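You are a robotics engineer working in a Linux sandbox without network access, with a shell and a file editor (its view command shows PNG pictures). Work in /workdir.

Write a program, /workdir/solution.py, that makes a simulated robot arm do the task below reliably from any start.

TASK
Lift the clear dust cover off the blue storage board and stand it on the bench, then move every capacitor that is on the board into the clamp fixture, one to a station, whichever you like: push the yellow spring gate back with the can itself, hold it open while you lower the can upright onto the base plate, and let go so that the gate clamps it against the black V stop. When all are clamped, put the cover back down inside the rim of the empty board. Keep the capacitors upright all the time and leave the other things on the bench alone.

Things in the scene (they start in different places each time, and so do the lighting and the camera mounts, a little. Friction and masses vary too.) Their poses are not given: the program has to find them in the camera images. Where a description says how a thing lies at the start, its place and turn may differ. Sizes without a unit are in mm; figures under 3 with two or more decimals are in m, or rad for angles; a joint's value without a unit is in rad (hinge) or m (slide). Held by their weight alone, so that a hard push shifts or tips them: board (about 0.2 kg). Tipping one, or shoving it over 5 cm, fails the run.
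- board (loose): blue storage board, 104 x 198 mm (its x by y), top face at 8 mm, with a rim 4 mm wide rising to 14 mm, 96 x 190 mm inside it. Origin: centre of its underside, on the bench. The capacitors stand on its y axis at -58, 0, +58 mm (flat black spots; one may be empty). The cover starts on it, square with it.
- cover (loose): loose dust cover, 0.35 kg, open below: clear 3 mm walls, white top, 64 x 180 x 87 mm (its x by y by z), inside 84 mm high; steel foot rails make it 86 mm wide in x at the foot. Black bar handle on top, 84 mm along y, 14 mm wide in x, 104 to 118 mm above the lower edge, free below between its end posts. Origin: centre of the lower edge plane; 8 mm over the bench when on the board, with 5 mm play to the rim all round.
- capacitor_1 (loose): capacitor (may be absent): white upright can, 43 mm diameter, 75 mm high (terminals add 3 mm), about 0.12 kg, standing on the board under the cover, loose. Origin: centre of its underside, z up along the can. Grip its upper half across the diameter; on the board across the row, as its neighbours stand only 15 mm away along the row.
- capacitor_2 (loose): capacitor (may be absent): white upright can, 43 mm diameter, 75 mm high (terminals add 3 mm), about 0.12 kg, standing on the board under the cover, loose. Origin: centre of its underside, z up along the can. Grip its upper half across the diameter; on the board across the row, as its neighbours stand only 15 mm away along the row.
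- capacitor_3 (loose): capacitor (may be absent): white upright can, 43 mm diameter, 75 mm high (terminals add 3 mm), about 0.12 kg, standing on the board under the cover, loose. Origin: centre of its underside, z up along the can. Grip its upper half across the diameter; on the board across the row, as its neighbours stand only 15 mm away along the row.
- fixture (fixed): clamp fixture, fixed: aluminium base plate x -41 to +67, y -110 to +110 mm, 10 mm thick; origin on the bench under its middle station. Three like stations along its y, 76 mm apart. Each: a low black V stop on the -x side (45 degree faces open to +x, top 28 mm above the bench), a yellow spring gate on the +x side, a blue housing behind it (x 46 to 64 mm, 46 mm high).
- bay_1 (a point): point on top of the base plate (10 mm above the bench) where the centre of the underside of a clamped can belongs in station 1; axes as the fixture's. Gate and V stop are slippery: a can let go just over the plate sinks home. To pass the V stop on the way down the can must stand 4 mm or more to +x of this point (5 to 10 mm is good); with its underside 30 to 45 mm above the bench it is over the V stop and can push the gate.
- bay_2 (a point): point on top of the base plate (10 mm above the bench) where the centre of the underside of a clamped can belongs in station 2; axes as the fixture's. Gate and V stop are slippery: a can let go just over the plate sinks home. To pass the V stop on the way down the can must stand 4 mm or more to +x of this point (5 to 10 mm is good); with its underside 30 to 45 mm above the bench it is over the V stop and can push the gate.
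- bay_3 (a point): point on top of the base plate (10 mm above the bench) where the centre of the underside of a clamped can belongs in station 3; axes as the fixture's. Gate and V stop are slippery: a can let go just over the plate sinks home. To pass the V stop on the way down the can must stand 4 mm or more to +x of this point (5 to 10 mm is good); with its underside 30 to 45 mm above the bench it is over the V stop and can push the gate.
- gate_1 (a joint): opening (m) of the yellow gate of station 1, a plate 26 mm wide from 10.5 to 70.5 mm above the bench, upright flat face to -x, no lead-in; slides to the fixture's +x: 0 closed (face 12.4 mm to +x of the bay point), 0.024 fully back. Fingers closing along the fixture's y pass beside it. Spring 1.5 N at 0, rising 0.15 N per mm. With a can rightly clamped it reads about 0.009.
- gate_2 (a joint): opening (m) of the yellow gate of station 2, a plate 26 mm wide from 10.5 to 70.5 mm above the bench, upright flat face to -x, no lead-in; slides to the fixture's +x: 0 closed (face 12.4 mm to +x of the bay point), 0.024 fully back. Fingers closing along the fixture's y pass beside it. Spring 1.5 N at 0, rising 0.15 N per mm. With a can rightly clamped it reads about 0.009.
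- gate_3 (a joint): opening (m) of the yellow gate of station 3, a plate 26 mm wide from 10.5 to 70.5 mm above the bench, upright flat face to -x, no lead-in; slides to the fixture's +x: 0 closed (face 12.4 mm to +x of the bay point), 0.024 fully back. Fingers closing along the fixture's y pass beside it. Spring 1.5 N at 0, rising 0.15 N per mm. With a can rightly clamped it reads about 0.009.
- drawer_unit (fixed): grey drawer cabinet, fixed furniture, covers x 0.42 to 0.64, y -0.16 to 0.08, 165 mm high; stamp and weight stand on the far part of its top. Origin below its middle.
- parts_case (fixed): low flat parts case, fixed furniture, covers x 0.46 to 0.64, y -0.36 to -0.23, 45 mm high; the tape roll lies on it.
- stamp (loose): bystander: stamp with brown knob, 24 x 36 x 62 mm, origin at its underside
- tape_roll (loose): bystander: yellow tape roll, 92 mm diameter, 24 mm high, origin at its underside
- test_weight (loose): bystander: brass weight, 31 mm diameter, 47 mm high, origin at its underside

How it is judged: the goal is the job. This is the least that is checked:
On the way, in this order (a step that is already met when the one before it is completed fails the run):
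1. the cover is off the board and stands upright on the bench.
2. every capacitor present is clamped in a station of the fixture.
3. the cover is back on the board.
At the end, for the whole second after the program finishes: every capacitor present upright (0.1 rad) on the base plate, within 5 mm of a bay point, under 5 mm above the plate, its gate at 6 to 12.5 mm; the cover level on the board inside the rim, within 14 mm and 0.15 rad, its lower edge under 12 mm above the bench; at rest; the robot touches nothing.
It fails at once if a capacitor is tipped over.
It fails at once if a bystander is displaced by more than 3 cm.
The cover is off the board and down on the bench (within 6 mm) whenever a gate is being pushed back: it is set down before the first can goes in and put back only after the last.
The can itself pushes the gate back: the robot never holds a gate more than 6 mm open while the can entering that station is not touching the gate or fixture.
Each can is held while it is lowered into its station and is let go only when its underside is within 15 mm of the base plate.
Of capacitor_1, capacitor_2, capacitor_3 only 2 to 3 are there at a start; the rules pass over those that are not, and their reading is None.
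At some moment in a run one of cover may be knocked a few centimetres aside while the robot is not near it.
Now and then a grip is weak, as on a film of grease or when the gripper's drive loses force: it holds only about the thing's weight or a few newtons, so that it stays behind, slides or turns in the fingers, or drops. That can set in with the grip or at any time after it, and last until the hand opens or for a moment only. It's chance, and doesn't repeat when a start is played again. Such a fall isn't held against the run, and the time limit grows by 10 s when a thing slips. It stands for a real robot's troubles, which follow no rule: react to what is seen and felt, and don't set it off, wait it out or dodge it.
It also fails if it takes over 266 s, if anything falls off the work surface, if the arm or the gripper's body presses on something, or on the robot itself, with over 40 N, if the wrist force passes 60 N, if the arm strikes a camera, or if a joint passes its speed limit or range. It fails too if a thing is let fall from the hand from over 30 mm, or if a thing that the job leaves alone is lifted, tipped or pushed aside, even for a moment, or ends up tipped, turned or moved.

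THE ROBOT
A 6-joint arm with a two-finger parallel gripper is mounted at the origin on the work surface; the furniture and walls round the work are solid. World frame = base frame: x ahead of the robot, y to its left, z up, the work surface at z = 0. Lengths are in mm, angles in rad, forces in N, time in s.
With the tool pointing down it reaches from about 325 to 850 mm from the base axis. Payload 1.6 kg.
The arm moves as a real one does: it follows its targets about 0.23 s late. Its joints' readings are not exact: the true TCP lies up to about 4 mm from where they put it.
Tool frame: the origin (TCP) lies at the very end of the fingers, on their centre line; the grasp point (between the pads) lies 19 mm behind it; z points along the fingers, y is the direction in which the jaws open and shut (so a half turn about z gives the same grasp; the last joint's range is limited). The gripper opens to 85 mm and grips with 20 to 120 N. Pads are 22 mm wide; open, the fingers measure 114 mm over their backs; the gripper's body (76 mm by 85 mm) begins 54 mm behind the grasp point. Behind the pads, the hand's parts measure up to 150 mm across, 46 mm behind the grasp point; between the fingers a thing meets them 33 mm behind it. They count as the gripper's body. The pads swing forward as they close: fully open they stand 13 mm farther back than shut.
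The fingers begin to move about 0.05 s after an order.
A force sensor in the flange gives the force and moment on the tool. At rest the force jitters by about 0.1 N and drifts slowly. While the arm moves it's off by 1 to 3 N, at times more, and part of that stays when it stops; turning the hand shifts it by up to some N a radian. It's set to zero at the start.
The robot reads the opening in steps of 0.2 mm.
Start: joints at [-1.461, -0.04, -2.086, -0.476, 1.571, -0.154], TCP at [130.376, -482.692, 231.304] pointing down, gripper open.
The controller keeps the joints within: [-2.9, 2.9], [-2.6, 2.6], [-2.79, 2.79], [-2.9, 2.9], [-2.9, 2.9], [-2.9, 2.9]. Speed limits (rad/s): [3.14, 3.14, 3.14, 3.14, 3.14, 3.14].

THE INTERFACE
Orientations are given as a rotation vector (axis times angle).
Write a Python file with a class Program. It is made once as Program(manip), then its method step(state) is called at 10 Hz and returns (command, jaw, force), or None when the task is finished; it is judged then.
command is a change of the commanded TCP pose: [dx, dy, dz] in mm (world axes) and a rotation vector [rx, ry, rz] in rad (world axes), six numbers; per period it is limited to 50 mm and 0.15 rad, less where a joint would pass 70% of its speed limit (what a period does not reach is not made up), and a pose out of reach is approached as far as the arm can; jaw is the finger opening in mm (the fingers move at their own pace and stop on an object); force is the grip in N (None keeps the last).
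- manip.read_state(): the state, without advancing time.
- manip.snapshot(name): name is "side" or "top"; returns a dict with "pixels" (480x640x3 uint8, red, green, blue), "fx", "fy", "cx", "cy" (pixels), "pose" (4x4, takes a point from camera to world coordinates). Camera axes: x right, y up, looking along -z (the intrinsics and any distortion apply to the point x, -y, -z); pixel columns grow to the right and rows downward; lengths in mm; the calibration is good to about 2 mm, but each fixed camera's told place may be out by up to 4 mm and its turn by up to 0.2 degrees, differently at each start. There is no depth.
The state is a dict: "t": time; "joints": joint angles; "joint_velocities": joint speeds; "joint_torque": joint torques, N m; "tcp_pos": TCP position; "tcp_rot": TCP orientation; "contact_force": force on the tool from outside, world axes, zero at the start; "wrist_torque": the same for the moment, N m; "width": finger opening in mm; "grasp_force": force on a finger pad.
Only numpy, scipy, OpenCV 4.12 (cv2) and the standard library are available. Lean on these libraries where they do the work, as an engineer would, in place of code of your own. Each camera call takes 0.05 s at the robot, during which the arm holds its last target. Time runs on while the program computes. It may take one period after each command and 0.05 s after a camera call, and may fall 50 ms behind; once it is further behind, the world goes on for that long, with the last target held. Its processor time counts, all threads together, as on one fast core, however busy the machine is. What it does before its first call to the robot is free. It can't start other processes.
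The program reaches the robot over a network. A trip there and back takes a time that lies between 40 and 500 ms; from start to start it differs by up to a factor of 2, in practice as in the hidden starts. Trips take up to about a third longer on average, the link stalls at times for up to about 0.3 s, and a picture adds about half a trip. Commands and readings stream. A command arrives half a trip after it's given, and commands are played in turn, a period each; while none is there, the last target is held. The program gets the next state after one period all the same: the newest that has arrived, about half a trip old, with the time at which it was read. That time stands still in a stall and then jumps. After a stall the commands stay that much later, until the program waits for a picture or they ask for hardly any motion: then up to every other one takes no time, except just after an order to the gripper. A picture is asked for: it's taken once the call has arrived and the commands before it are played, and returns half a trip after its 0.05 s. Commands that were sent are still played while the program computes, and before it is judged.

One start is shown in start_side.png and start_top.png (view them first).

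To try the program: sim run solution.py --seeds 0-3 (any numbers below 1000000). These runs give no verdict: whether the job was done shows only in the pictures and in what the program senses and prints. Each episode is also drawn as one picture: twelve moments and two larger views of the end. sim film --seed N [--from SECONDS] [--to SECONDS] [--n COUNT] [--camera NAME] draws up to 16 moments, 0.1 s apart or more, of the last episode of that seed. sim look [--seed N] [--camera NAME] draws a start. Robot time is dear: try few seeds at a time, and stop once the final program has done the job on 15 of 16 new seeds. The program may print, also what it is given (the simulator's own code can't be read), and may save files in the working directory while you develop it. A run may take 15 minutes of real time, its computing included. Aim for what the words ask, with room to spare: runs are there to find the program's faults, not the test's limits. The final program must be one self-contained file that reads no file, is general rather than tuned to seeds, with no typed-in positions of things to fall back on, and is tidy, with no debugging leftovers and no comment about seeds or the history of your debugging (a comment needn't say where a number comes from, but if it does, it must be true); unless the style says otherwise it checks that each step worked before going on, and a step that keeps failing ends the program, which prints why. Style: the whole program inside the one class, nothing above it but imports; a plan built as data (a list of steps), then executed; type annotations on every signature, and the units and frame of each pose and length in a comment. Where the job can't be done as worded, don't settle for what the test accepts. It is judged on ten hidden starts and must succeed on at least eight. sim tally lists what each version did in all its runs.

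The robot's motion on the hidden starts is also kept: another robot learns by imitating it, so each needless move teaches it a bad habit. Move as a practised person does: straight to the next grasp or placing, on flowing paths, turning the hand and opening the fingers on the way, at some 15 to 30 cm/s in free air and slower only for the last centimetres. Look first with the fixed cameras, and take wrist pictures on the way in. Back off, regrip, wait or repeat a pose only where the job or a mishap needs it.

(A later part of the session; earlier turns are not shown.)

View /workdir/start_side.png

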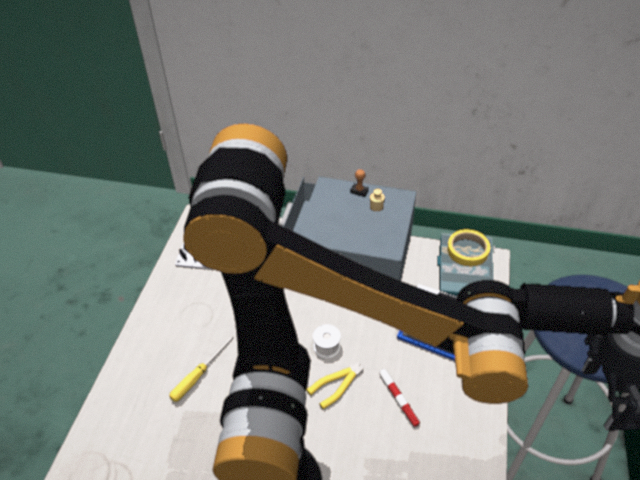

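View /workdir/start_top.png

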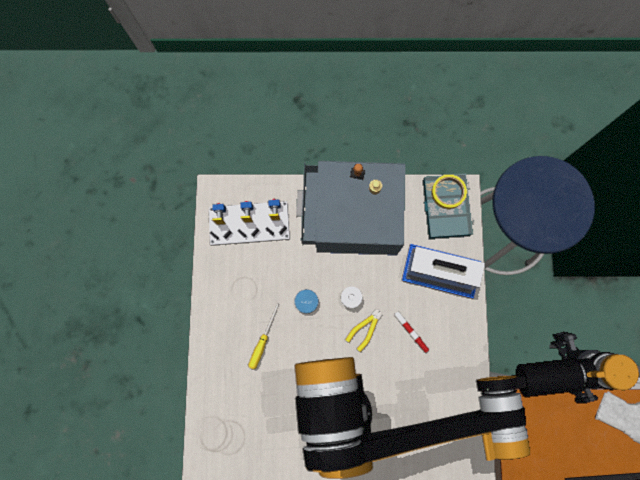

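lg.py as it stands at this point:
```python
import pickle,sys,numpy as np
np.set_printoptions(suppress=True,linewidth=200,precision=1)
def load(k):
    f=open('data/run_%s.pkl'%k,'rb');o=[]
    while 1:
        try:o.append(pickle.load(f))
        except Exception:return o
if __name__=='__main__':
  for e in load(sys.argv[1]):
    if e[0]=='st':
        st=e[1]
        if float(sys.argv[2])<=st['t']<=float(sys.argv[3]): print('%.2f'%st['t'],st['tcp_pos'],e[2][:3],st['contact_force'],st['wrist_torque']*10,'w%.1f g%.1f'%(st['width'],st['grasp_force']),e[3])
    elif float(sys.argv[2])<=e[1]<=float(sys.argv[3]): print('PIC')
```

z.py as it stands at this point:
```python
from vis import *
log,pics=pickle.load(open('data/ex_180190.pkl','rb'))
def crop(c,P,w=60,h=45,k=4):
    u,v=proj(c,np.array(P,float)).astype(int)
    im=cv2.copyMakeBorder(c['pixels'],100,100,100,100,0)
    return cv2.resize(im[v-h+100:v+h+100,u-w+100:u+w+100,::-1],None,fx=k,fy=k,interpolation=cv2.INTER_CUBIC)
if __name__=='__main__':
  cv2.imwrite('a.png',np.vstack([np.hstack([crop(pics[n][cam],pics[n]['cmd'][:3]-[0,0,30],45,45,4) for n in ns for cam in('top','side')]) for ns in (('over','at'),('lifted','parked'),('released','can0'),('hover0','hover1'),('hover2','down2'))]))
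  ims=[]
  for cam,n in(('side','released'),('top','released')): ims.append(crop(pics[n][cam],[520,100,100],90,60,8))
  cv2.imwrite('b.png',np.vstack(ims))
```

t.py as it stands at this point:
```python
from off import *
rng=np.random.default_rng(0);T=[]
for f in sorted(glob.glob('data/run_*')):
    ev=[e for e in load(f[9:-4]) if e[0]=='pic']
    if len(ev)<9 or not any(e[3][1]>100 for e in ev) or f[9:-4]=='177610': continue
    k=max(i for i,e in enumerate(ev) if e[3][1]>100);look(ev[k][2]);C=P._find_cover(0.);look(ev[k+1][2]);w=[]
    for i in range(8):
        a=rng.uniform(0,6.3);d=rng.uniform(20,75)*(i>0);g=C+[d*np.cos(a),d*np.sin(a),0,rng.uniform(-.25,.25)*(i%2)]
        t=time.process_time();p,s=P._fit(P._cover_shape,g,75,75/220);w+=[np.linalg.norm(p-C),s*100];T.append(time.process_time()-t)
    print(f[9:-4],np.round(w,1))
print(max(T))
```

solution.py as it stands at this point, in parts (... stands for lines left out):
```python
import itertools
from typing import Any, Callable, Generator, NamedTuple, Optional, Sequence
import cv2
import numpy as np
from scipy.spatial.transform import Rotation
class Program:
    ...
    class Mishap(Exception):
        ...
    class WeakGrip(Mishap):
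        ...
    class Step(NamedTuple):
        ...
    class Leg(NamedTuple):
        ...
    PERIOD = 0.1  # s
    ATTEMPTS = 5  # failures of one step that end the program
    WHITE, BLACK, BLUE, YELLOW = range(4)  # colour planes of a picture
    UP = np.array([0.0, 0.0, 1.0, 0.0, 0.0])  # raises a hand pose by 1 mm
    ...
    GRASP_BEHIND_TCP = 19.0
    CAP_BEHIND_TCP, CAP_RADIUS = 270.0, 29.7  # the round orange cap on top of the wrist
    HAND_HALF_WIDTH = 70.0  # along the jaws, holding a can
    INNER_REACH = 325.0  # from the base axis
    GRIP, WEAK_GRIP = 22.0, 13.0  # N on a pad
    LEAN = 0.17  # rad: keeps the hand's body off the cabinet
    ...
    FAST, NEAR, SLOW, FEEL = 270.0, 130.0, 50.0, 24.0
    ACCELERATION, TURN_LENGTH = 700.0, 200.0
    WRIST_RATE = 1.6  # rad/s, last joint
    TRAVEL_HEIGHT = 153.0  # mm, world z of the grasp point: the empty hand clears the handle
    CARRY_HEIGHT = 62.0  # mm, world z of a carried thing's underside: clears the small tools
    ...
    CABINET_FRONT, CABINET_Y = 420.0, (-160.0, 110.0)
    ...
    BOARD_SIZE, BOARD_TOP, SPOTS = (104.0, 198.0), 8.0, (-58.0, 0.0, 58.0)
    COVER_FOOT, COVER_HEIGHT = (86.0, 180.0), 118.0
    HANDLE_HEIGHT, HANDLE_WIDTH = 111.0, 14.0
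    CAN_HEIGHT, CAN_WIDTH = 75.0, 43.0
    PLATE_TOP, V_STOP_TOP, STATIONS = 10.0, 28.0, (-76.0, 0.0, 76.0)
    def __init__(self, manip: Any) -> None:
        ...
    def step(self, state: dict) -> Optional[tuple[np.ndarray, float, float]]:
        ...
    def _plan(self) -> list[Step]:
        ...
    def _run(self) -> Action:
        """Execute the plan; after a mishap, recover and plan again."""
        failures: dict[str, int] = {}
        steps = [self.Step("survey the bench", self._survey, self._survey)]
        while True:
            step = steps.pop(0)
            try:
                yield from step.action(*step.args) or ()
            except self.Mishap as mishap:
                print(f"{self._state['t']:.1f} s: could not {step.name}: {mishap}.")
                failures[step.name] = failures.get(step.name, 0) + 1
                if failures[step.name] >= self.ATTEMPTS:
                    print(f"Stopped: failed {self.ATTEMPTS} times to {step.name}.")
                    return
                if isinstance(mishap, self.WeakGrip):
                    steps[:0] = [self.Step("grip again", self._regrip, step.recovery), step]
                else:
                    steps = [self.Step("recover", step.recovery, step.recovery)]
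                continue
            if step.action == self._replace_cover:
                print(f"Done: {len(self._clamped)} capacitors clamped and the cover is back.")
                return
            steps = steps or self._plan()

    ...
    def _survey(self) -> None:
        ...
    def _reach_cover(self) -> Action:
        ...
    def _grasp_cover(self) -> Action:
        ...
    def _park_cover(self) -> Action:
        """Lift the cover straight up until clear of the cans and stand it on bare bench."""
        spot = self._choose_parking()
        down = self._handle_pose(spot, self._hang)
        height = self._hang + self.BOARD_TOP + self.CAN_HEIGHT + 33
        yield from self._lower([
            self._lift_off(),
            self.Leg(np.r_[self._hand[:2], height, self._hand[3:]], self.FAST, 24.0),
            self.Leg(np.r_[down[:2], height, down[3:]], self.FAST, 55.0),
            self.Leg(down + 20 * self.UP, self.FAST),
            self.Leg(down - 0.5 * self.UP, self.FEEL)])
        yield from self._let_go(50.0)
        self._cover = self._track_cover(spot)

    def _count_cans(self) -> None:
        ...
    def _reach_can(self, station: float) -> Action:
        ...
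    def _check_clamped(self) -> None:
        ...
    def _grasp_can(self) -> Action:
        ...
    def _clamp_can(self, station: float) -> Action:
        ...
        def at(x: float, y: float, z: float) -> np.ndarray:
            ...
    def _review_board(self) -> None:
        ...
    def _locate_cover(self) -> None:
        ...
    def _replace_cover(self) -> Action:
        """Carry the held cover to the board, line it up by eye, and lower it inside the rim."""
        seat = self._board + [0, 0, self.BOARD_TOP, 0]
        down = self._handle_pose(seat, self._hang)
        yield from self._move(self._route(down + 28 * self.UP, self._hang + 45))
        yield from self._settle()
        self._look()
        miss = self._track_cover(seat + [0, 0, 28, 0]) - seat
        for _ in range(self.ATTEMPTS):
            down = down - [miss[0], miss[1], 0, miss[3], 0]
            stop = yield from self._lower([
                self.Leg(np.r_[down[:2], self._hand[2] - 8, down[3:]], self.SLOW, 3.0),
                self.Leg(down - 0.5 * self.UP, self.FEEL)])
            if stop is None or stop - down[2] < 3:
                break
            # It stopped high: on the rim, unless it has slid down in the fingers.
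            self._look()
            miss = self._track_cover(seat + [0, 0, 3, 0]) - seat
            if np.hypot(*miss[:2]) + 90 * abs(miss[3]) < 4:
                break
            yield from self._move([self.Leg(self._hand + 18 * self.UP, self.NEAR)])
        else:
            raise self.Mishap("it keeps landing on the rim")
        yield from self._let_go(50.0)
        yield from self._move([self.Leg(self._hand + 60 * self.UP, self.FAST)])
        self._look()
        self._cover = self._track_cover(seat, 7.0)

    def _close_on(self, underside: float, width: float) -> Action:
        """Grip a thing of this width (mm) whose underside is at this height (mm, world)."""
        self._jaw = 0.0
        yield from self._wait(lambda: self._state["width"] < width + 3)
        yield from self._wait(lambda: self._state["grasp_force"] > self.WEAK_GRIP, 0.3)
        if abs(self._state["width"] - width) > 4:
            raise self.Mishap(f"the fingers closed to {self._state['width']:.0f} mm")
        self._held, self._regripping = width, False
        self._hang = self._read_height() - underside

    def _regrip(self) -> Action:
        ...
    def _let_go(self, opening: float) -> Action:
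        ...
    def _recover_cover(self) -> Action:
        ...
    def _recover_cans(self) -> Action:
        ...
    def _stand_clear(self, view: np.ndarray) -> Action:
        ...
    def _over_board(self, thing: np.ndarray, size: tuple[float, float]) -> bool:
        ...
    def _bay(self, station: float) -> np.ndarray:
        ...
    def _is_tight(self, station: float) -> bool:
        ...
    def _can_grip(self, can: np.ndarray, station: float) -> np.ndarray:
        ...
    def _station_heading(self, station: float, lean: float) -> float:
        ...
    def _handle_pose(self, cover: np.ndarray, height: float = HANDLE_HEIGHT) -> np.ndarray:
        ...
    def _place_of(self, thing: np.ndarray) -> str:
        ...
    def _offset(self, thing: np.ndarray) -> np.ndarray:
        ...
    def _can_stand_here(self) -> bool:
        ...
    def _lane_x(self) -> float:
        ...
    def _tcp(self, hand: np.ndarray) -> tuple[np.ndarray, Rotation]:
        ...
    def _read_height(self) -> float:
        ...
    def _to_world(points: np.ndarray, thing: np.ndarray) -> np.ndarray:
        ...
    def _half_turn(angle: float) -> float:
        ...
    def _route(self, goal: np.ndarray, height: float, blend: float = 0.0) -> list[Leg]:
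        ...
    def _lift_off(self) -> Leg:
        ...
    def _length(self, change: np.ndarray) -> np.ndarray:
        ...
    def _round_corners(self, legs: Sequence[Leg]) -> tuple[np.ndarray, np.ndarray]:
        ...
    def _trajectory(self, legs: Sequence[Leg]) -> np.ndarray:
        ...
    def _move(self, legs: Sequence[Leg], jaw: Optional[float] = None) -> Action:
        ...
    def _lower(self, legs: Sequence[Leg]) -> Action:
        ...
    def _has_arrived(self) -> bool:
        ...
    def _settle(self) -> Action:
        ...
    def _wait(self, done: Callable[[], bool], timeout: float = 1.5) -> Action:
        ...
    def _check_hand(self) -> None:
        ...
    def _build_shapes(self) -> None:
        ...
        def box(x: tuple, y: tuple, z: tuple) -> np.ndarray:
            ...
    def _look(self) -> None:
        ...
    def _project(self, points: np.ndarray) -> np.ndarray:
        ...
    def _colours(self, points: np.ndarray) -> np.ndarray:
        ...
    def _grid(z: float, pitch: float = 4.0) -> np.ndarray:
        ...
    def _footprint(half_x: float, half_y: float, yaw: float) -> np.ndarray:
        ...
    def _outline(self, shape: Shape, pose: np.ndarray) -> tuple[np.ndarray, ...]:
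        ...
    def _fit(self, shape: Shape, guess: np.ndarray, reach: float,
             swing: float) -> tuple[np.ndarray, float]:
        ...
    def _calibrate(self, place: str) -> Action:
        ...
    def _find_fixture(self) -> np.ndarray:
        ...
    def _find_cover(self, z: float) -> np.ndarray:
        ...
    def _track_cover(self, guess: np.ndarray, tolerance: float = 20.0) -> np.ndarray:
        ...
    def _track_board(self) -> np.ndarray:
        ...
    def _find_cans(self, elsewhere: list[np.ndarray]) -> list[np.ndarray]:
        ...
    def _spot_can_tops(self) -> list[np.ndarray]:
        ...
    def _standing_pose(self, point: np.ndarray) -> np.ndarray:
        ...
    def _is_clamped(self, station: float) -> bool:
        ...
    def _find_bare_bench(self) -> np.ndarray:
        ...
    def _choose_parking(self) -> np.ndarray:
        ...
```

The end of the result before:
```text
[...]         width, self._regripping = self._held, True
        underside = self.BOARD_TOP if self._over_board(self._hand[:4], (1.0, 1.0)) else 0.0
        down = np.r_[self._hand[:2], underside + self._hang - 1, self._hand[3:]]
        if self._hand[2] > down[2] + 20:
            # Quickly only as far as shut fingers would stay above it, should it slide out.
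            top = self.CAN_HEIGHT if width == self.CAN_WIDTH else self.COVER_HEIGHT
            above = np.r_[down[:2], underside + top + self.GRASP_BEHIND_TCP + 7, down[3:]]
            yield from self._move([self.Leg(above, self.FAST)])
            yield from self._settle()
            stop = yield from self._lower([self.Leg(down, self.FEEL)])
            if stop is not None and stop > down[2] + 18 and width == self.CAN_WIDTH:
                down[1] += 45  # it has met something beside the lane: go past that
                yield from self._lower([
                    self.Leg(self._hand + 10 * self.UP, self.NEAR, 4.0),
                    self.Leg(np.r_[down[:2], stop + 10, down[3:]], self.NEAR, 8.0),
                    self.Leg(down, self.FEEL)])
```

```bash
cd /workdir; python3 lg.py 177610 74 76; sed -n '330,$p' solution.py; awk 'length>100' solution.py; cat > t.py <<'E'
from z import *
from lg import load
cv2.imwrite('a.png',np.hstack([crop(e[2],[300,-270,50],55,50,4) for e in load(177610) if e[0]=='pic' and 69<e[1]<78]))
E
python3 t.py
```

View /workdir/a.png

```text
74.12 [ 295.2 -285.6  134.5] [ 295.1 -285.4  142.9] [-2.2 -2.1 -0.9] [ 0.1 -0.  -0.3] w50.0 g0.0 50.0
74.23 [ 295.3 -285.8  134.4] [ 295.1 -285.4  132. ] [-2.5 -2.1 -0.7] [ 0.3 -0.1 -0.3] w50.0 g0.0 50.0
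74.33 [ 295.9 -286.5  133.9] [ 295.1 -285.4  121.1] [-2.5 -2.5 -0.4] [ 0.2 -0.1 -0.4] w50.0 g0.0 50.0
74.42 [ 296.3 -286.7  130.3] [ 295.1 -285.4  113.6] [-2.7 -2.7  0.4] [ 0.1 -0.  -0.5] w50.0 g0.0 50.0
74.53 [ 296.9 -285.9  122.3] [ 295.1 -285.4  111. ] [-2.  -3.1  0.2] [ 0.3 -0.3 -0.5] w50.0 g0.0 50.0
74.62 [ 297.  -285.9  114.1] [ 295.1 -285.4  111. ] [-2.4 -2.7 -0. ] [ 0.3 -0.2 -0.4] w50.0 g0.0 0.0
74.72 [ 296.8 -285.8  105.6] [ 295.1 -285.4  111. ] [-3.4 -2.6 -0.1] [ 0.3 -0.1 -0.5] w50.0 g0.0 0.0
74.83 [ 297.  -286.3  100. ] [ 295.1 -285.4  111. ] [-2.2 -1.2  9.8] [-0.2 -4.1 -0.4] w44.2 g5.6 0.0
74.92 [ 299.7 -288.9  100.6] [ 295.1 -285.4  111. ] [-4.4  5.5 27.8] [15.6  1.6  0.7] w29.4 g11.7 0.0
75.03 [ 300.9 -290.2  101.2] [ 295.1 -285.4  111. ] [-5.6  5.  32.2] [12.7 -3.3  1.4] w17.7 g19.2 0.0
75.12 [ 301.2 -290.5  101.3] [ 295.1 -285.4  113.6] [-3.3  6.7 32.4] [11.6 -6.   1.5] w17.0 g22.5 0.0
75.23 [ 301.3 -290.7  101.3] [ 295.1 -285.4  117.1] [-4.9  9.5 38. ] [18.1 -3.   1.8] w17.0 g22.7 0.0
75.33 [ 301.3 -290.7  101.3] [ 295.1 -285.4  120.7] [-4.8  9.8 38.1] [18.1 -3.   1.7] w17.0 g22.6 0.0
75.42 [ 301.1 -290.4  101.3] [ 295.1 -285.4  126.9] [-2.3  4.7 31.3] [ 7.2 -7.9  1.5] w17.0 g23.3 0.0
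75.53 [ 300.2 -289.5  101.3] [ 295.1 -285.4  139.8] [ 0.5 -5.3 15.2] [-12.1 -14.7   0.9] w15.3 g23.7 0.0
75.63 [ 298.4 -287.6  101.6] [ 295.1 -285.4  154.4] [-0.1 -4.2  9.2] [-9.2 -8.9 -0. ] w13.9 g24.6 0.0
75.73 [ 295.8 -285.3  102.8] [ 298.1 -284.4  162.4] [-3.  -2.3 -3.5] [ 0.2 -0.1 -0.5] w13.6 g25.0 0.0
75.83 [ 294.2 -284.7  108.9] [ 306.2 -281.7  165.3] [-2.2 -2.9 -4.3] [ 0.   0.  -0.4] w13.6 g25.2 0.0
75.93 [ 294.6 -285.3  119.5] [ 320.9 -276.8  165.3] [-2.8 -2.4 -3.5] [-0.1 -0.1 -0.4] w13.6 g25.2 0.0
                    self.Leg(down, self.FEEL)])
        self._held, self._jaw = None, width + 24
        yield from self._move([self.Leg(down, self.SLOW)])
        yield from self._wait(lambda: self._state["width"] > width + 10)
        yield from self._close_on(underside, width)

    def _let_go(self, opening: float) -> Action:
        """Open the fingers to this width (mm), looking meanwhile, until they are off the thing."""
        width, self._held, self._jaw = self._held or 0.0, None, opening
        yield
        self._look()
        yield from self._wait(lambda: self._manip.read_state()["width"] > width + 5)

    def _recover_cover(self) -> Action:
        """Move out of the camera's way and find where the cover is now."""
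        yield from self._stand_clear(np.array([self._lane_x(), 60.0, 190.0, -np.pi / 2, 0.0]))
        self._cover = self._find_cover(self._cover[2])
        height = self.BOARD_TOP if self._over_board(self._cover, (1.0, 1.0)) else 0.0
        self._cover = self._track_cover(np.r_[self._cover[:2], height, self._cover[3]])
        if self._can_count and not self._over_board(self._cover, self.COVER_FOOT):
            self._board = self._track_board()

    def _recover_cans(self) -> Action:
        """Move over the parked cover, out of the camera's way, and find every can again."""
        yield from self._stand_clear(self._handle_pose(self._cover) + 70 * self.UP)
        self._board = self._track_board()
        self._clamped = {station for station in self.STATIONS if self._is_clamped(station)}
        self._cans = [can for can in self._find_cans(self._spot_can_tops())
                      if all(np.linalg.norm((can - self._bay(y))[:2]) > 20 for y in self._clamped)]
        missing = self._can_count - len(self._cans) - len(self._clamped)
        if missing > 0:
            raise self.Mishap(f"{missing} of the cans cannot be seen standing upright")

    def _stand_clear(self, view: np.ndarray) -> Action:
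        """Put down whatever is held, go to a hand pose and look."""
        if self._held:
            yield from self._lower([self.Leg(np.r_[self._hand[:2], self._hang, self._hand[3:]],
                                             self.FEEL)])
            yield from self._let_go(60.0)
        self._jaw = self._jaw or 60.0
        yield from self._move(self._route(view, view[2]))
        yield from self._settle()
        self._look()

    # ---------------------------------------------------------------- geometry

    def _over_board(self, thing: np.ndarray, size: tuple[float, float]) -> bool:
        """Whether a rectangle (sides in mm) at a thing pose overlaps the board."""
        a, b = (((float(pose[0]), float(pose[1])), sides, float(np.degrees(pose[3])))
                for pose, sides in ((thing, size), (self._board, self.BOARD_SIZE)))
        return cv2.rotatedRectangleIntersection(a, b)[0] != cv2.INTERSECT_NONE

    def _bay(self, station: float) -> np.ndarray:
        """Thing pose of a can clamped in the station (its y, mm, fixture frame)."""
        point = self._to_world(np.array([0, station, self.PLATE_TOP]), self._fixture)
        return np.r_[point, self._fixture[3]]

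    def _is_tight(self, station: float) -> bool:
        """Whether a hand closing along the fixture's y would meet the drawer at this station."""
        return bool(self._bay(station)[1] - self.HAND_HALF_WIDTH < self.CABINET_Y[1] + 5)

    def _can_grip(self, can: np.ndarray, station: float) -> np.ndarray:
        """Hand pose that grips the can (a thing pose) along its x, as the station needs it held.

        Beside the drawer the hand will turn its narrow side to it. It then holds the can by
        its top, so that the finger on the gate's side stays above the gate.
        """
        tight = self._is_tight(station)
        height = self.CAN_HEIGHT - (2 if tight else 18)
        backwards = tight if can[2] > 0 else can[0] > self._lane_x() + 15
        return np.r_[can[:3] + self._offset(can) + [0, 0, height], can[3] - np.pi / 2,
                     -self.LEAN if backwards else self.LEAN]

    def _station_heading(self, station: float, lean: float) -> float:
        """Heading (rad) at a station: jaws beside the gate, or leaning away from the drawer."""
        return np.copysign(np.pi / 2, lean) if self._is_tight(station) else self._fixture[3]

    def _handle_pose(self, cover: np.ndarray, height: float = HANDLE_HEIGHT) -> np.ndarray:
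        """Hand pose `height` mm over the cover's origin, with the least turn the wrist allows."""
        point = cover[:3] + self._offset(cover) + [0, 0, height]
        point[:2] *= max(1.0, self.INNER_REACH / np.hypot(*point[:2]))
        bearing = np.arctan2(point[1], point[0])
        swing = bearing - np.arctan2(self._hand[1], self._hand[0])
        easiest = np.clip(self._hand[3] + swing / 2, bearing - 1.2, bearing + 0.8)
        return np.r_[point, easiest + self._half_turn(cover[3] - np.pi / 2 - easiest), 0.0]

    def _place_of(self, thing: np.ndarray) -> str:
        """The work place that a thing pose belongs to."""
        if thing[1] > 0:
            return "fixture"
        return "board" if self._over_board(thing, (1.0, 1.0)) else "bench"

    def _offset(self, thing: np.ndarray) -> np.ndarray:
        """Arm minus camera coordinates (mm, world) near a thing pose, as well as it is known."""
        return self._offsets.get(self._place_of(thing), self._offsets.get("board", np.zeros(3)))

    def _can_stand_here(self) -> bool:
        """Whether the held thing can be stood down straight below the hand."""
        x, y = self._hand[:2]
        if self._held == self.CAN_WIDTH:
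            return bool(y < self.CABINET_Y[0] or x < self._lane_x() + 50)
        origin = self._cover + np.r_[self._offset(self._cover), 0]
        return bool(np.hypot(x - origin[0], y - origin[1]) < 5)

    def _lane_x(self) -> float:
        """World x (mm) of the lane along which the hand passes in front of the cabinet."""
        return self.CABINET_FRONT - self.HAND_HALF_WIDTH - 5

    def _tcp(self, hand: np.ndarray) -> tuple[np.ndarray, Rotation]:
        """TCP position (mm, world) and attitude for a hand pose."""
        attitude = Rotation.from_euler("ZYX", [hand[3], hand[4], np.pi])
        return hand[:3] + attitude.apply([0, 0, self.GRASP_BEHIND_TCP]), attitude

    def _read_height(self) -> float:
        """World z (mm) of the grasp point by the arm's latest reading."""
        return float(self._hand[2] + self._state["tcp_pos"][2] - self._tcp(self._hand)[0][2])

    @staticmethod
    def _to_world(points: np.ndarray, thing: np.ndarray) -> np.ndarray:
        """Points (mm) from the frame of a thing pose to the world."""
        cos, sin = np.cos(thing[3]), np.sin(thing[3])
        return points @ np.array([[cos, sin, 0], [-sin, cos, 0], [0, 0, 1]]) + thing[:3]

    @staticmethod
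    def _half_turn(angle: float) -> float:
        """The angle (rad) within a quarter turn of zero that is the same but for half turns."""
        return (angle + np.pi / 2) % np.pi - np.pi / 2

    # ---------------------------------------------------------------- motion

    def _route(self, goal: np.ndarray, height: float, blend: float = 0.0) -> list[Leg]:
        """Legs up to a height (mm), across by the lane if the cabinet is between, and down."""
        up, over = self._hand.copy(), goal.copy()
        up[2], over[2] = max(up[2], height), max(over[2], height)
        legs = [self.Leg(up, self.FAST, 22.0)]
        if self._held:  # straight up, so that a thing that slides out is left standing
            legs = [self._lift_off(), self.Leg(up, self.FAST, 12.0)]
        right, left = self.CABINET_Y
        if max(up[1], over[1]) > right - 10 and min(up[1], over[1]) < left + 10:
            for end in (up, over):
                y = np.clip(end[1], right - 40, left + 80)
                legs.append(self.Leg(np.r_[self._lane_x(), y, end[2:]], self.FAST, 55.0))
        if over[2] > goal[2]:
            legs.append(self.Leg(over, self.FAST, 45.0))
        return legs + [self.Leg(goal, self.FAST, blend)]

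    def _lift_off(self) -> Leg:
        """The gentle first centimetre up with a thing in the hand."""
        return self.Leg(self._hand + 10 * self.UP, 1.5 * self.FEEL)

    def _length(self, change: np.ndarray) -> np.ndarray:
        """Path length (mm) of changes of the hand pose: the shift or the turn, if that is more."""
        return np.maximum(np.linalg.norm(change[..., :3], axis=-1),
                          np.linalg.norm(change[..., 3:], axis=-1) * self.TURN_LENGTH)

    def _round_corners(self, legs: Sequence[Leg]) -> tuple[np.ndarray, np.ndarray]:
        """Hand poses about 1 mm apart along the legs, and the speed (mm/s) allowed at each."""
        corners, kept = [self._hand], []
        for leg in legs:
            if self._length(leg.pose - corners[-1]) > 0.2:
                corners.append(leg.pose)
                kept.append(leg)
        spans = np.r_[self._length(np.diff(corners, axis=0)), 0.0]
        path, speeds = [self._hand[None]], [np.zeros(1)]
        for i, leg in enumerate(kept):
            start = path[-1][-1]
            blend = min(leg.blend, self._length(leg.pose - start), 0.6 * spans[i + 1])
            enter = leg.pose + (corners[i] - leg.pose) * blend / spans[i]
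            if self._length(enter - start) > 1e-3:
                path.append(np.linspace(start, enter, int(self._length(enter - start)) + 3)[1:])
                speeds.append(np.full(len(path[-1]), leg.speed))
            if blend > 0:
                leave = leg.pose + (corners[i + 2] - leg.pose) * blend / spans[i + 1]
                u = np.linspace(0, 1, int(2 * blend) + 4)[1:, None]
                path.append((1 - u) ** 2 * enter + 2 * u * (1 - u) * leg.pose + u ** 2 * leave)
                speeds.append(np.full(len(u), min(leg.speed, kept[i + 1].speed)))
        return np.vstack(path), np.concatenate(speeds)

    def _trajectory(self, legs: Sequence[Leg]) -> np.ndarray:
        """Hand poses, one per period, through the legs within the acceleration limit."""
        poses, speed = self._round_corners(legs)
        if len(poses) < 3:
            return poses[-1:]
        steps = np.maximum(self._length(np.diff(poses, axis=0)), 1e-6)
        direction = np.diff(poses[:, :3], axis=0) / steps[:, None]
        curvature = np.linalg.norm(np.diff(direction, axis=0), axis=1) / steps[1:]
        speed[1:-1] = np.minimum(speed[1:-1], np.sqrt(self.ACCELERATION / (curvature + 1e-9)))
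        wrist = np.abs(np.diff(poses[:, 3] - np.arctan2(poses[:, 1], poses[:, 0])))
        speed[1:] = np.minimum(speed[1:], self.WRIST_RATE * steps / (wrist + 1e-9))
        speed[-1] = 0.0
        ramp = 2 * self.ACCELERATION * np.r_[0, np.cumsum(steps)]
        speeding_up = np.minimum.accumulate(speed ** 2 - ramp) + ramp
        slowing_down = np.minimum.accumulate((speed ** 2 + ramp)[::-1])[::-1] - ramp
        speed = np.sqrt(np.minimum(speeding_up, slowing_down).clip(1.0))
        times = np.r_[0, np.cumsum(2 * steps / (speed[1:] + speed[:-1]))]
        ticks = np.linspace(0, times[-1], int(np.ceil(times[-1] / self.PERIOD)) + 1)[1:]
        return np.column_stack([np.interp(ticks, times, column) for column in poses.T])

    def _move(self, legs: Sequence[Leg], jaw: Optional[float] = None) -> Action:
        """Follow the legs, setting the opening `jaw` (mm) once the hand is clear of the things."""
        for pose in self._trajectory(legs):
            self._check_hand()
            self._hand = pose
            if jaw is not None and pose[2] > self.TRAVEL_HEIGHT - 10:
                self._jaw = jaw
            yield

    def _lower(self, legs: Sequence[Leg]) -> Action:
        """Follow legs that end in a descent and come to rest, early if the held thing lands.

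        Returns the grasp point's height (mm, world) where it landed, or None if it did not.
        """
        poses, top = self._trajectory(legs), self._hand[2]
        for i in range(len(poses) + 12):
            support = self._forces[-1][2] - min(force[2] for force in self._forces)
            if self._hand[2] < top - 2 and support > 8:
                height = self._read_height()
                self._hand = np.r_[self._hand[:2], height, self._hand[3:]]
                for _ in range(4):
                    yield
                return height
            self._check_hand()
            if i >= len(poses) and self._has_arrived():
                break
            self._hand = poses[min(i, len(poses) - 1)]
            top = max(top, self._hand[2])
            yield
        return None

    def _has_arrived(self) -> bool:
        """Whether the arm has caught up with its target and all but stopped."""
        lag = np.linalg.norm(self._tcp(self._hand)[0] - self._state["tcp_pos"])
        return bool(lag < 4 and np.abs(self._state["joint_velocities"]).max() < 0.05)

    def _settle(self) -> Action:
        """Wait for the arm to arrive."""
        yield from self._wait(self._has_arrived)

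    def _wait(self, done: Callable[[], bool], timeout: float = 1.5) -> Action:
        """Hold still until `done` is true, for `timeout` s at the most."""
        for _ in range(round(timeout / self.PERIOD)):
            self._check_hand()
            if done():
                return
            yield

    def _check_hand(self) -> None:
        """Raise a mishap if the held thing has left the fingers or is about to."""
        if not self._held:
            return
        if self._state["width"] < self._held - 7:
            self._held = None
            raise self.Mishap("it slipped out of the fingers")
        weak = self._state["grasp_force"] < self.WEAK_GRIP
        if weak and not self._regripping and self._can_stand_here():
            raise self.WeakGrip("the grip has gone weak")

    # ---------------------------------------------------------------- vision

    def _build_shapes(self) -> None:
        """Outline models of the things (mm, each in its own frame)."""
        def box(x: tuple, y: tuple, z: tuple) -> np.ndarray:
            return np.array(list(itertools.product(x, y, z)), float)

        angles = np.linspace(0, 2 * np.pi, 32, endpoint=False)
        self._circle = np.column_stack([np.cos(angles), np.sin(angles), np.zeros(32)])
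        top = [0, 0, self.CAN_HEIGHT]
        self._can_shape = [(self._circle * self.CAN_WIDTH / 2 + top, self.WHITE),
                           (self._circle[::4] * 3.5 + top, self.BLACK)]
        self._board_shape = [(box((-52, 52), (-99, 99), (14,)), self.BLUE)]
        self._cover_shape = [(box((-32, 32), (-90, 90), (87,)), self.WHITE),
                             (box((-7, 7), (-42, 42), (104, 118)), self.BLACK)]
        self._fixture_shape = []
        stop = box((-27.5, -21.5), (-12, 12), (self.PLATE_TOP, self.V_STOP_TOP))
        for y in self.STATIONS:
            self._fixture_shape += [
                (box((46, 64), (y - 15, y + 15), (46,)), self.BLUE),
                (box((12.4, 16.4), (y - 13, y + 13), (10.5, 70.5)), self.YELLOW),
                (self._to_world(stop, np.array([0, y, 0, -np.pi / 4])), self.BLACK),
                (self._to_world(stop, np.array([0, y, 0, np.pi / 4])), self.BLACK)]

    def _look(self) -> None:
        """Take a picture from the top camera and stack its colour planes one under the other."""
        self._picture = dict(self._manip.snapshot("top"))
        red, green, blue = cv2.split(self._picture["pixels"].astype(np.float32))
        self._picture["planes"] = np.vstack([np.minimum(np.minimum(red, green), blue),
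                                             -np.maximum(np.maximum(red, green), blue),
                                             blue - red, red - blue])

    def _project(self, points: np.ndarray) -> np.ndarray:
        """World points (mm) to pixels (column, row) of the latest picture."""
        camera = self._picture
        local = (points - camera["pose"][:3, 3]) @ camera["pose"][:3, :3]
        pixels = local[..., :2] / local[..., 2:] * [-camera["fx"], camera["fy"]]
        return (pixels + [camera["cx"], camera["cy"]]).astype(np.float32)

    def _colours(self, points: np.ndarray) -> np.ndarray:
        """Red, green and blue of the latest picture at a 2-D array of world points (mm)."""
        pixels = self._project(points)
        return cv2.remap(self._picture["pixels"], pixels, None, cv2.INTER_LINEAR).astype(np.float32)

    @staticmethod
    def _grid(z: float, pitch: float = 4.0) -> np.ndarray:
        """World points (mm), `pitch` apart, that span the bench at height z."""
        x, y = np.meshgrid(np.arange(-100, 680, pitch), np.arange(-480, 440, pitch), indexing="ij")
        return np.dstack([x, y, np.full_like(x, z)])

    @staticmethod
    def _footprint(half_x: float, half_y: float, yaw: float) -> np.ndarray:
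        """Grid cells, about the middle one, under a rectangle (half sides in mm) turned by yaw."""
        x, y = np.meshgrid(*[np.arange(-100.0, 101.0, 4.0)] * 2, indexing="ij")
        return ((np.abs(x * np.cos(yaw) + y * np.sin(yaw)) < half_x)
                & (np.abs(y * np.cos(yaw) - x * np.sin(yaw)) < half_y))

    def _outline(self, shape: Shape, pose: np.ndarray) -> tuple[np.ndarray, ...]:
        """Points on the parts' outlines (mm, thing frame), their inward normals and colours."""
        points, normals, colours = [], [], []
        for corners, colour in shape:
            pixels = self._project(self._to_world(corners, pose))
            hull = cv2.convexHull(pixels, returnPoints=False)[:, 0]
            for a, b in zip(hull, np.roll(hull, -1)):
                du, dv = pixels[b] - pixels[a]
                size = np.hypot(du, dv)
                count = max(1, round(size / 1.5))
                points += [corners[a] + (corners[b] - corners[a]) * (i + 0.5) / count
                           for i in range(count)]
                normals += [(-dv / size, du / size)] * count
                colours += [colour] * count
        return np.array(points), np.array(normals), np.array(colours)

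    def _fit(self, shape: Shape, guess: np.ndarray, reach: float,
             swing: float) -> tuple[np.ndarray, float]:
        """Best thing pose within `reach` mm and `swing` rad of a guess, from coarse to fine.

        Also returns the share of the outline along which the picture shows an edge.
        """
        pose, share = np.array(guess, float), 0.0
        planes, rows = self._picture["planes"], len(self._picture["pixels"])
        for step in (3.0, 1.0, 0.3):  # mm, and hundredths of a rad
            points, normals, colours = self._outline(shape, pose)
            count, turns = round(reach / step), round(100 * swing / step)
            line = np.arange(-count, count + 1) * step
            shifts = np.array(list(itertools.product(line, line, [0.0])))
            centre = self._to_world(points, pose).mean(axis=0)
            slides = (self._project(centre + shifts) - self._project(centre))[:, None]
            best = -np.inf
            for turned in pose + np.outer(np.arange(-turns, turns + 1), [0, 0, 0, step / 100]):
                pixels = self._project(self._to_world(points, turned))
                pixels[:, 1] += rows * colours
                inside, outside = (cv2.remap(planes, slides + side, None, cv2.INTER_LINEAR)
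                                   for side in (pixels + 0.8 * normals, pixels - 0.8 * normals))
                contrast = inside - outside
                scores = (contrast / np.sqrt(np.abs(contrast) + 20)).sum(axis=1)
                i = scores.argmax()
                if scores[i] > best:
                    best, pose = scores[i], turned + np.r_[shifts[i], 0]
                    share = float(np.mean(contrast[i] > 12))
            reach, swing = step, min(swing, step / 100)
        return pose, share

    def _calibrate(self, place: str) -> Action:
        """Look, and compare where the wrist's cap is seen with where the arm's readings put it."""
        yield from self._settle()
        self._look()
        state = self._manip.read_state()
        rim = self._circle * self.CAP_RADIUS - [0, 0, self.CAP_BEHIND_TCP]
        rim = Rotation.from_rotvec(state["tcp_rot"]).apply(rim) + state["tcp_pos"]
        shift, share = self._fit([(rim, self.YELLOW)], np.zeros(4), 12.0, 0.0)
        if share > 0.7:
            self._offsets[place] = -shift[:3]

    def _find_fixture(self) -> np.ndarray:
        """Thing pose of the fixture, starting from its three blue housings in a row."""
        red, green, blue = cv2.split(self._colours(self._grid(46.0)))
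        mask = (blue - red > 0.35 * blue) & (blue > 55) & (blue > 1.2 * green)
        count, labels, stats, _ = cv2.connectedComponentsWithStats(mask.astype(np.uint8))
        grid = self._grid(0.0)
        blobs = sorted((grid[labels == i].mean(axis=0) for i in range(1, count)
                        if 15 < stats[i, cv2.CC_STAT_AREA] < 90), key=lambda blob: blob[1])
        for a, b, c in itertools.combinations(blobs, 3):
            if abs(np.linalg.norm(c - a) - 152) < 10 and np.linalg.norm((a + c) / 2 - b) < 7:
                yaw = np.arctan2(a[0] - c[0], c[1] - a[1])
                origin = self._to_world(np.array([-54.0, 0, 0]), np.r_[(a + b + c) / 3, yaw])
                pose, share = self._fit(self._fixture_shape, np.r_[origin, yaw], 6.0, 0.06)
                if share > 0.6:
                    return pose
        raise self.Mishap("the fixture is not to be seen")

    def _find_cover(self, z: float) -> np.ndarray:
        """Thing pose of the cover, standing anywhere at height z (mm)."""
        brightness = self._colours(self._grid(z + self.HANDLE_HEIGHT)).max(axis=2)
        grid, matches = self._grid(z), []
        for yaw in np.arange(-np.pi / 2, np.pi / 2, 0.15):  # a black bar on a white field
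            bar = self._footprint(6, 40, yaw)
            field = self._footprint(22, 76, yaw) & ~self._footprint(12, 50, yaw)
            response = cv2.filter2D(brightness, -1, field / field.sum() - bar / bar.sum(),
                                    borderType=cv2.BORDER_CONSTANT)
            cell = np.unravel_index(response.argmax(), response.shape)
            matches.append((response[cell], np.r_[grid[cell], yaw]))
        for _, guess in sorted(matches, key=lambda match: -match[0])[:8]:
            pose, share = self._fit(self._cover_shape, guess, 9.0, 0.12)
            if share > 0.55:
                return pose
        raise self.Mishap("the cover is not to be seen standing upright")

    def _track_cover(self, guess: np.ndarray, tolerance: float = 20.0) -> np.ndarray:
        """Thing pose of the cover, within `tolerance` mm of a guess; the arm may hide part."""
        pose, share = self._fit(self._cover_shape, guess, 18.0, 0.09)
        if share < 0.33 or np.linalg.norm(pose - guess) > tolerance:
            raise self.Mishap("the cover is not where it should be")
        return pose

    def _track_board(self) -> np.ndarray:
        """Thing pose of the uncovered board, near where it was."""
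        for reach, swing, enough in ((6.0, 0.03, 0.85), (48.0, 0.3, 0.5)):
            pose, share = self._fit(self._board_shape, self._board, reach, swing)
            if share > enough:
                return pose
        raise self.Mishap("the board is not to be seen")

    def _find_cans(self, elsewhere: list[np.ndarray]) -> list[np.ndarray]:
        """Thing poses of the upright cans on the board's spots or near other world points (mm).

        They come in the order that leaves each a free way to the fixture.
        """
        spots = self._to_world(np.array([[0, y, self.BOARD_TOP] for y in self.SPOTS]), self._board)
        cans: list[np.ndarray] = []
        for guess in [*spots, *elsewhere]:
            pose, share = self._fit(self._can_shape, self._standing_pose(guess), 9.0, 0.0)
            if share > 0.55 and all(np.linalg.norm((pose - can)[:2]) > 30 for can in cans):
                cans.append(pose)
        return sorted(cans, key=lambda can: -can[1])

    def _spot_can_tops(self) -> list[np.ndarray]:
        """World points (mm) where the rings of a can's top seem to show."""
        grid = self._grid(self.CAN_HEIGHT + 5, 2.0)
        radius = np.hypot(*np.meshgrid(*[np.arange(-20, 21, 2.0)] * 2))
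        rings = np.interp(radius, [0, 2, 4, 6, 11, 18, 21], [50, 85, 155, 185, 150, 205, 160])
        match = cv2.matchTemplate(self._colours(grid).min(axis=2), rings.astype(np.float32),
                                  cv2.TM_CCOEFF_NORMED, mask=(radius < 20).astype(np.float32))
        match = np.nan_to_num(match, posinf=0, neginf=0)
        peaks = (match == cv2.dilate(match, np.ones((15, 15)))) & (match > 0.64) & (match < 1)
        return list(grid[10:-10, 10:-10][peaks])

    def _standing_pose(self, point: np.ndarray) -> np.ndarray:
        """Thing pose of a can at a world point (mm): on what is there, its x a free way to grip."""
        if self._over_board(np.r_[point, 0], (1.0, 1.0)):
            return np.r_[point[:2], self.BOARD_TOP, self._board[3]]
        x, y, _ = self._to_world(point - self._fixture[:3], np.r_[0, 0, 0, -self._fixture[3]])
        if -52 < x < 67 and abs(y) < 115:
            station = min(self.STATIONS, key=lambda station: abs(station - y))
            yaw = self._station_heading(station, -self.LEAN) + np.pi / 2
            return np.r_[point[:2], self.V_STOP_TOP if x < -2 else self.PLATE_TOP, yaw]
        return np.r_[point[:2], 0.0, np.pi / 2]

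    def _is_clamped(self, station: float) -> bool:
        """Whether a can's top shows over the bay point and the gate's red knob stands out."""
        bay = self._bay(station)
        pose, share = self._fit(self._can_shape, bay, 6.0, 0.0)
        red, green, _ = self._colours(self._to_world(np.array([[[76.0, 0, 21]]]), bay))[0, 0]
        return bool(share > 0.45 and np.linalg.norm(pose - bay) < 4.5 and red > 1.5 * green)

    def _find_bare_bench(self) -> np.ndarray:
        """Grid cells that have the bench's hue, in light or in shadow."""
        colours = np.log(cv2.blur(self._colours(self._grid(0.0)), (2, 2)) + 1)
        light = colours.mean(axis=2)
        hue = colours - light[..., None]
        bright = light > np.percentile(light, 60)
        alike = np.linalg.norm(hue - np.median(hue[bright], axis=0), axis=2) < 0.085
        lit = light > np.median(light[bright]) - 1.0
        return cv2.medianBlur((alike & lit).astype(np.uint8), 3) > 0

    def _choose_parking(self) -> np.ndarray:
        """Thing pose for the cover on bare bench: in reach, with room round it, near the board."""
        room = 4.0 * cv2.distanceTransform(self._bare_bench.astype(np.uint8), cv2.DIST_L2, 5)
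        grid = self._grid(0.0)
        allowed = ((np.hypot(grid[..., 0], grid[..., 1]) > self.INNER_REACH + 12)
                   & (grid[..., 1] < self.CABINET_Y[0] - 100))  # out of the cans' way
        distance = np.linalg.norm(grid - self._board[:3], axis=2)
        best, spot = -np.inf, None
        for turn in np.arange(-np.pi / 2, np.pi / 2, np.pi / 18):
            yaw = self._board[3] + turn
            foot = self._footprint(*np.divide(self.COVER_FOOT, 2), yaw)
            clearance = cv2.erode(room.clip(0, 30).astype(np.uint8), foot.astype(np.uint8))
            merit = clearance - 0.1 * distance - abs(turn)
            merit[~allowed | (clearance < 10)] = -np.inf
            cell = np.unravel_index(merit.argmax(), merit.shape)
            if merit[cell] > best:
                best, spot = merit[cell], np.r_[grid[cell], yaw]
        if spot is None:
            raise self.Mishap("there is no room for it on the bench")
        return spot
```

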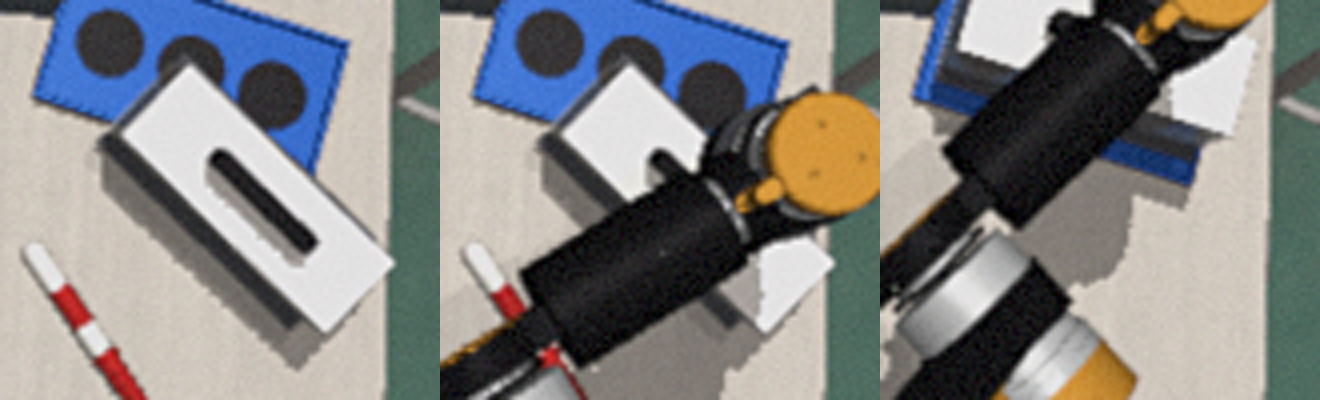

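```bash
cd /workdir; python3 - <<'E'
s=open('solution.py').read()
def R(a,b,n=1):
    global s
    assert s.count(a)==1,a
    s=s.replace(a,b)
R('''        height = self.BOARD_TOP if self._over_board(self._cover, (1.0, 1.0)) else 0.0
''','''        height = self.BOARD_TOP if self._over_board(self._cover, (70.0, 164.0)) else 0.0
''')
R("self.WEAK_GRIP, 0.3)","self.WEAK_GRIP, 0.5)")
R('''            self._look()
        else:
            yield
''','''            self._look()
        else:
            yield  # the arm is still catching up
''')
R('''        """Look, and compare where the wrist's cap is seen with where the arm's readings put it."""
''','''        """Look, and compare where the wrist's cap is seen with where the arm's readings put it.

        The difference (mm, world) becomes the place's offset, if the cap can be made out.
        """
''')
R('''                yield from step.action(*step.args) or ()
''','''                yield from (step.action(*step.args) or ())
''')
R('''        self._picture["planes"] = np.vstack([np.minimum(np.minimum(red, green), blue),
                                             -np.maximum(np.maximum(red, green), blue),
                                             blue - red, red - blue])''','''        white = np.minimum(np.minimum(red, green), blue)
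        black = -np.maximum(np.maximum(red, green), blue)
        self._picture["planes"] = np.vstack([white, black, blue - red, red - blue])''')
R('''        red, green, _ = self._colours(self._to_world(np.array([[[76.0, 0, 21]]]), bay))[0, 0]
''','''        knob = np.array([[[76.0, 0, 21]]])  # mm, bay frame: only there with the gate held back
        red, green, _ = self._colours(self._to_world(knob, bay))[0, 0]
''')
R('''        rings = np.interp(''','''        # Brightness against radius (mm): dark centre, speckled terminals, white rim.
        rings = np.interp(''')
R('''        if -52 < x < 67 and abs(y) < 115:
''','''        if -52 < x < 67 and abs(y) < 115:  # mm, fixture frame: over the base plate
''')
R('''        yield from self._stand_clear(np.array([self._lane_x(), 60.0, 190.0, -np.pi / 2, 0.0]))
''','''        view = np.array([self._lane_x(), 60.0, 190.0, -np.pi / 2, 0.0])  # hand pose, in the lane
        yield from self._stand_clear(view)
''')
R('''        seat = self._board + [0, 0, self.BOARD_TOP, 0]
''','''        seat = self._board + [0, 0, self.BOARD_TOP, 0]  # thing pose of the cover when home
''')
R('''        miss = self._track_cover(seat + [0, 0, 28, 0]) - seat
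''','''        miss = self._track_cover(seat + [0, 0, 28, 0]) - seat  # mm and rad, world
''')
R('''        height = self._hang + self.BOARD_TOP + self.CAN_HEIGHT + 33
''','''        height = self._hang + self.BOARD_TOP + self.CAN_HEIGHT + 33  # mm, world
''')
R('''        right, left = self.CABINET_Y
''','''        right, left = self.CABINET_Y  # mm, world; the hand turns while it is in the lane
''')
open('solution.py','w').write(s)
E
awk 'length>100' solution.py; sim run solution.py --seeds 100-107 | grep -v printed
```

```text
seed 100: ran (37.69 s, 0.05 s of it while the program computed)
  peaks (forces smoothed over 0.04 s; joint_speed as a share of its limit): {'wrist_N': 13.97, 'joint_speed': 0.3}
    Done: 2 capacitors clamped and the cover is back.
seed 101: ran (51.84 s, 0.05 s of it while the program computed)
  peaks (forces smoothed over 0.04 s; joint_speed as a share of its limit): {'wrist_N': 24.69, 'joint_speed': 0.36}
    Done: 3 capacitors clamped and the cover is back.
seed 102: ran (47.76 s)
  peaks (forces smoothed over 0.04 s; joint_speed as a share of its limit): {'wrist_N': 14.96, 'joint_speed': 0.34}
    4.5 s: could not park the cover: it slipped out of the fingers.
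    Done: 2 capacitors clamped and the cover is back.
seed 103: ran (46.48 s, 0.05 s of it while the program computed)
  peaks (forces smoothed over 0.04 s; joint_speed as a share of its limit): {'wrist_N': 15.55, 'joint_speed': 0.5}
    31.9 s: could not grasp the cover: the cover is not where it should be.
    Done: 2 capacitors clamped and the cover is back.
seed 104: stopped at 33.56 s: the force at the wrist passed 60 N (33.56 s)
  peaks (forces smoothed over 0.04 s; joint_speed as a share of its limit): {'wrist_N': 61.73, 'joint_speed': 0.36}
seed 105: ran (59.08 s, 0.07 s of it while the program computed)
  peaks (forces smoothed over 0.04 s; joint_speed as a share of its limit): {'wrist_N': 14.11, 'joint_speed': 0.5}
    44.4 s: could not grasp the cover: the cover is not where it should be.
    Done: 3 capacitors clamped and the cover is back.
seed 106: ran (50.37 s, 0.05 s of it while the program computed)
  peaks (forces smoothed over 0.04 s; joint_speed as a share of its limit): {'wrist_N': 15.69, 'joint_speed': 0.36}
    Done: 3 capacitors clamped and the cover is back.
seed 107: ran (57.17 s, 0.05 s of it while the program computed)
  peaks (forces smoothed over 0.04 s; joint_speed as a share of its limit): {'wrist_N': 13.08, 'joint_speed': 0.3}
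    44.3 s: could not cover the board: it slipped out of the fingers.
    Done: 3 capacitors clamped and the cover is back.
seed 100 drawn, picture: /workdir/pics/film_49_100.png
seed 101 drawn, picture: /workdir/pics/film_49_101.png
seed 102 drawn, picture: /workdir/pics/film_49_102.png
seed 103 drawn, picture: /workdir/pics/film_49_103.png
seed 104 drawn, picture: /workdir/pics/film_49_104.png
seed 105 drawn, picture: /workdir/pics/film_49_105.png
seed 106 drawn, picture: /workdir/pics/film_49_106.png
seed 107 drawn, picture: /workdir/pics/film_49_107.png
8 run
```

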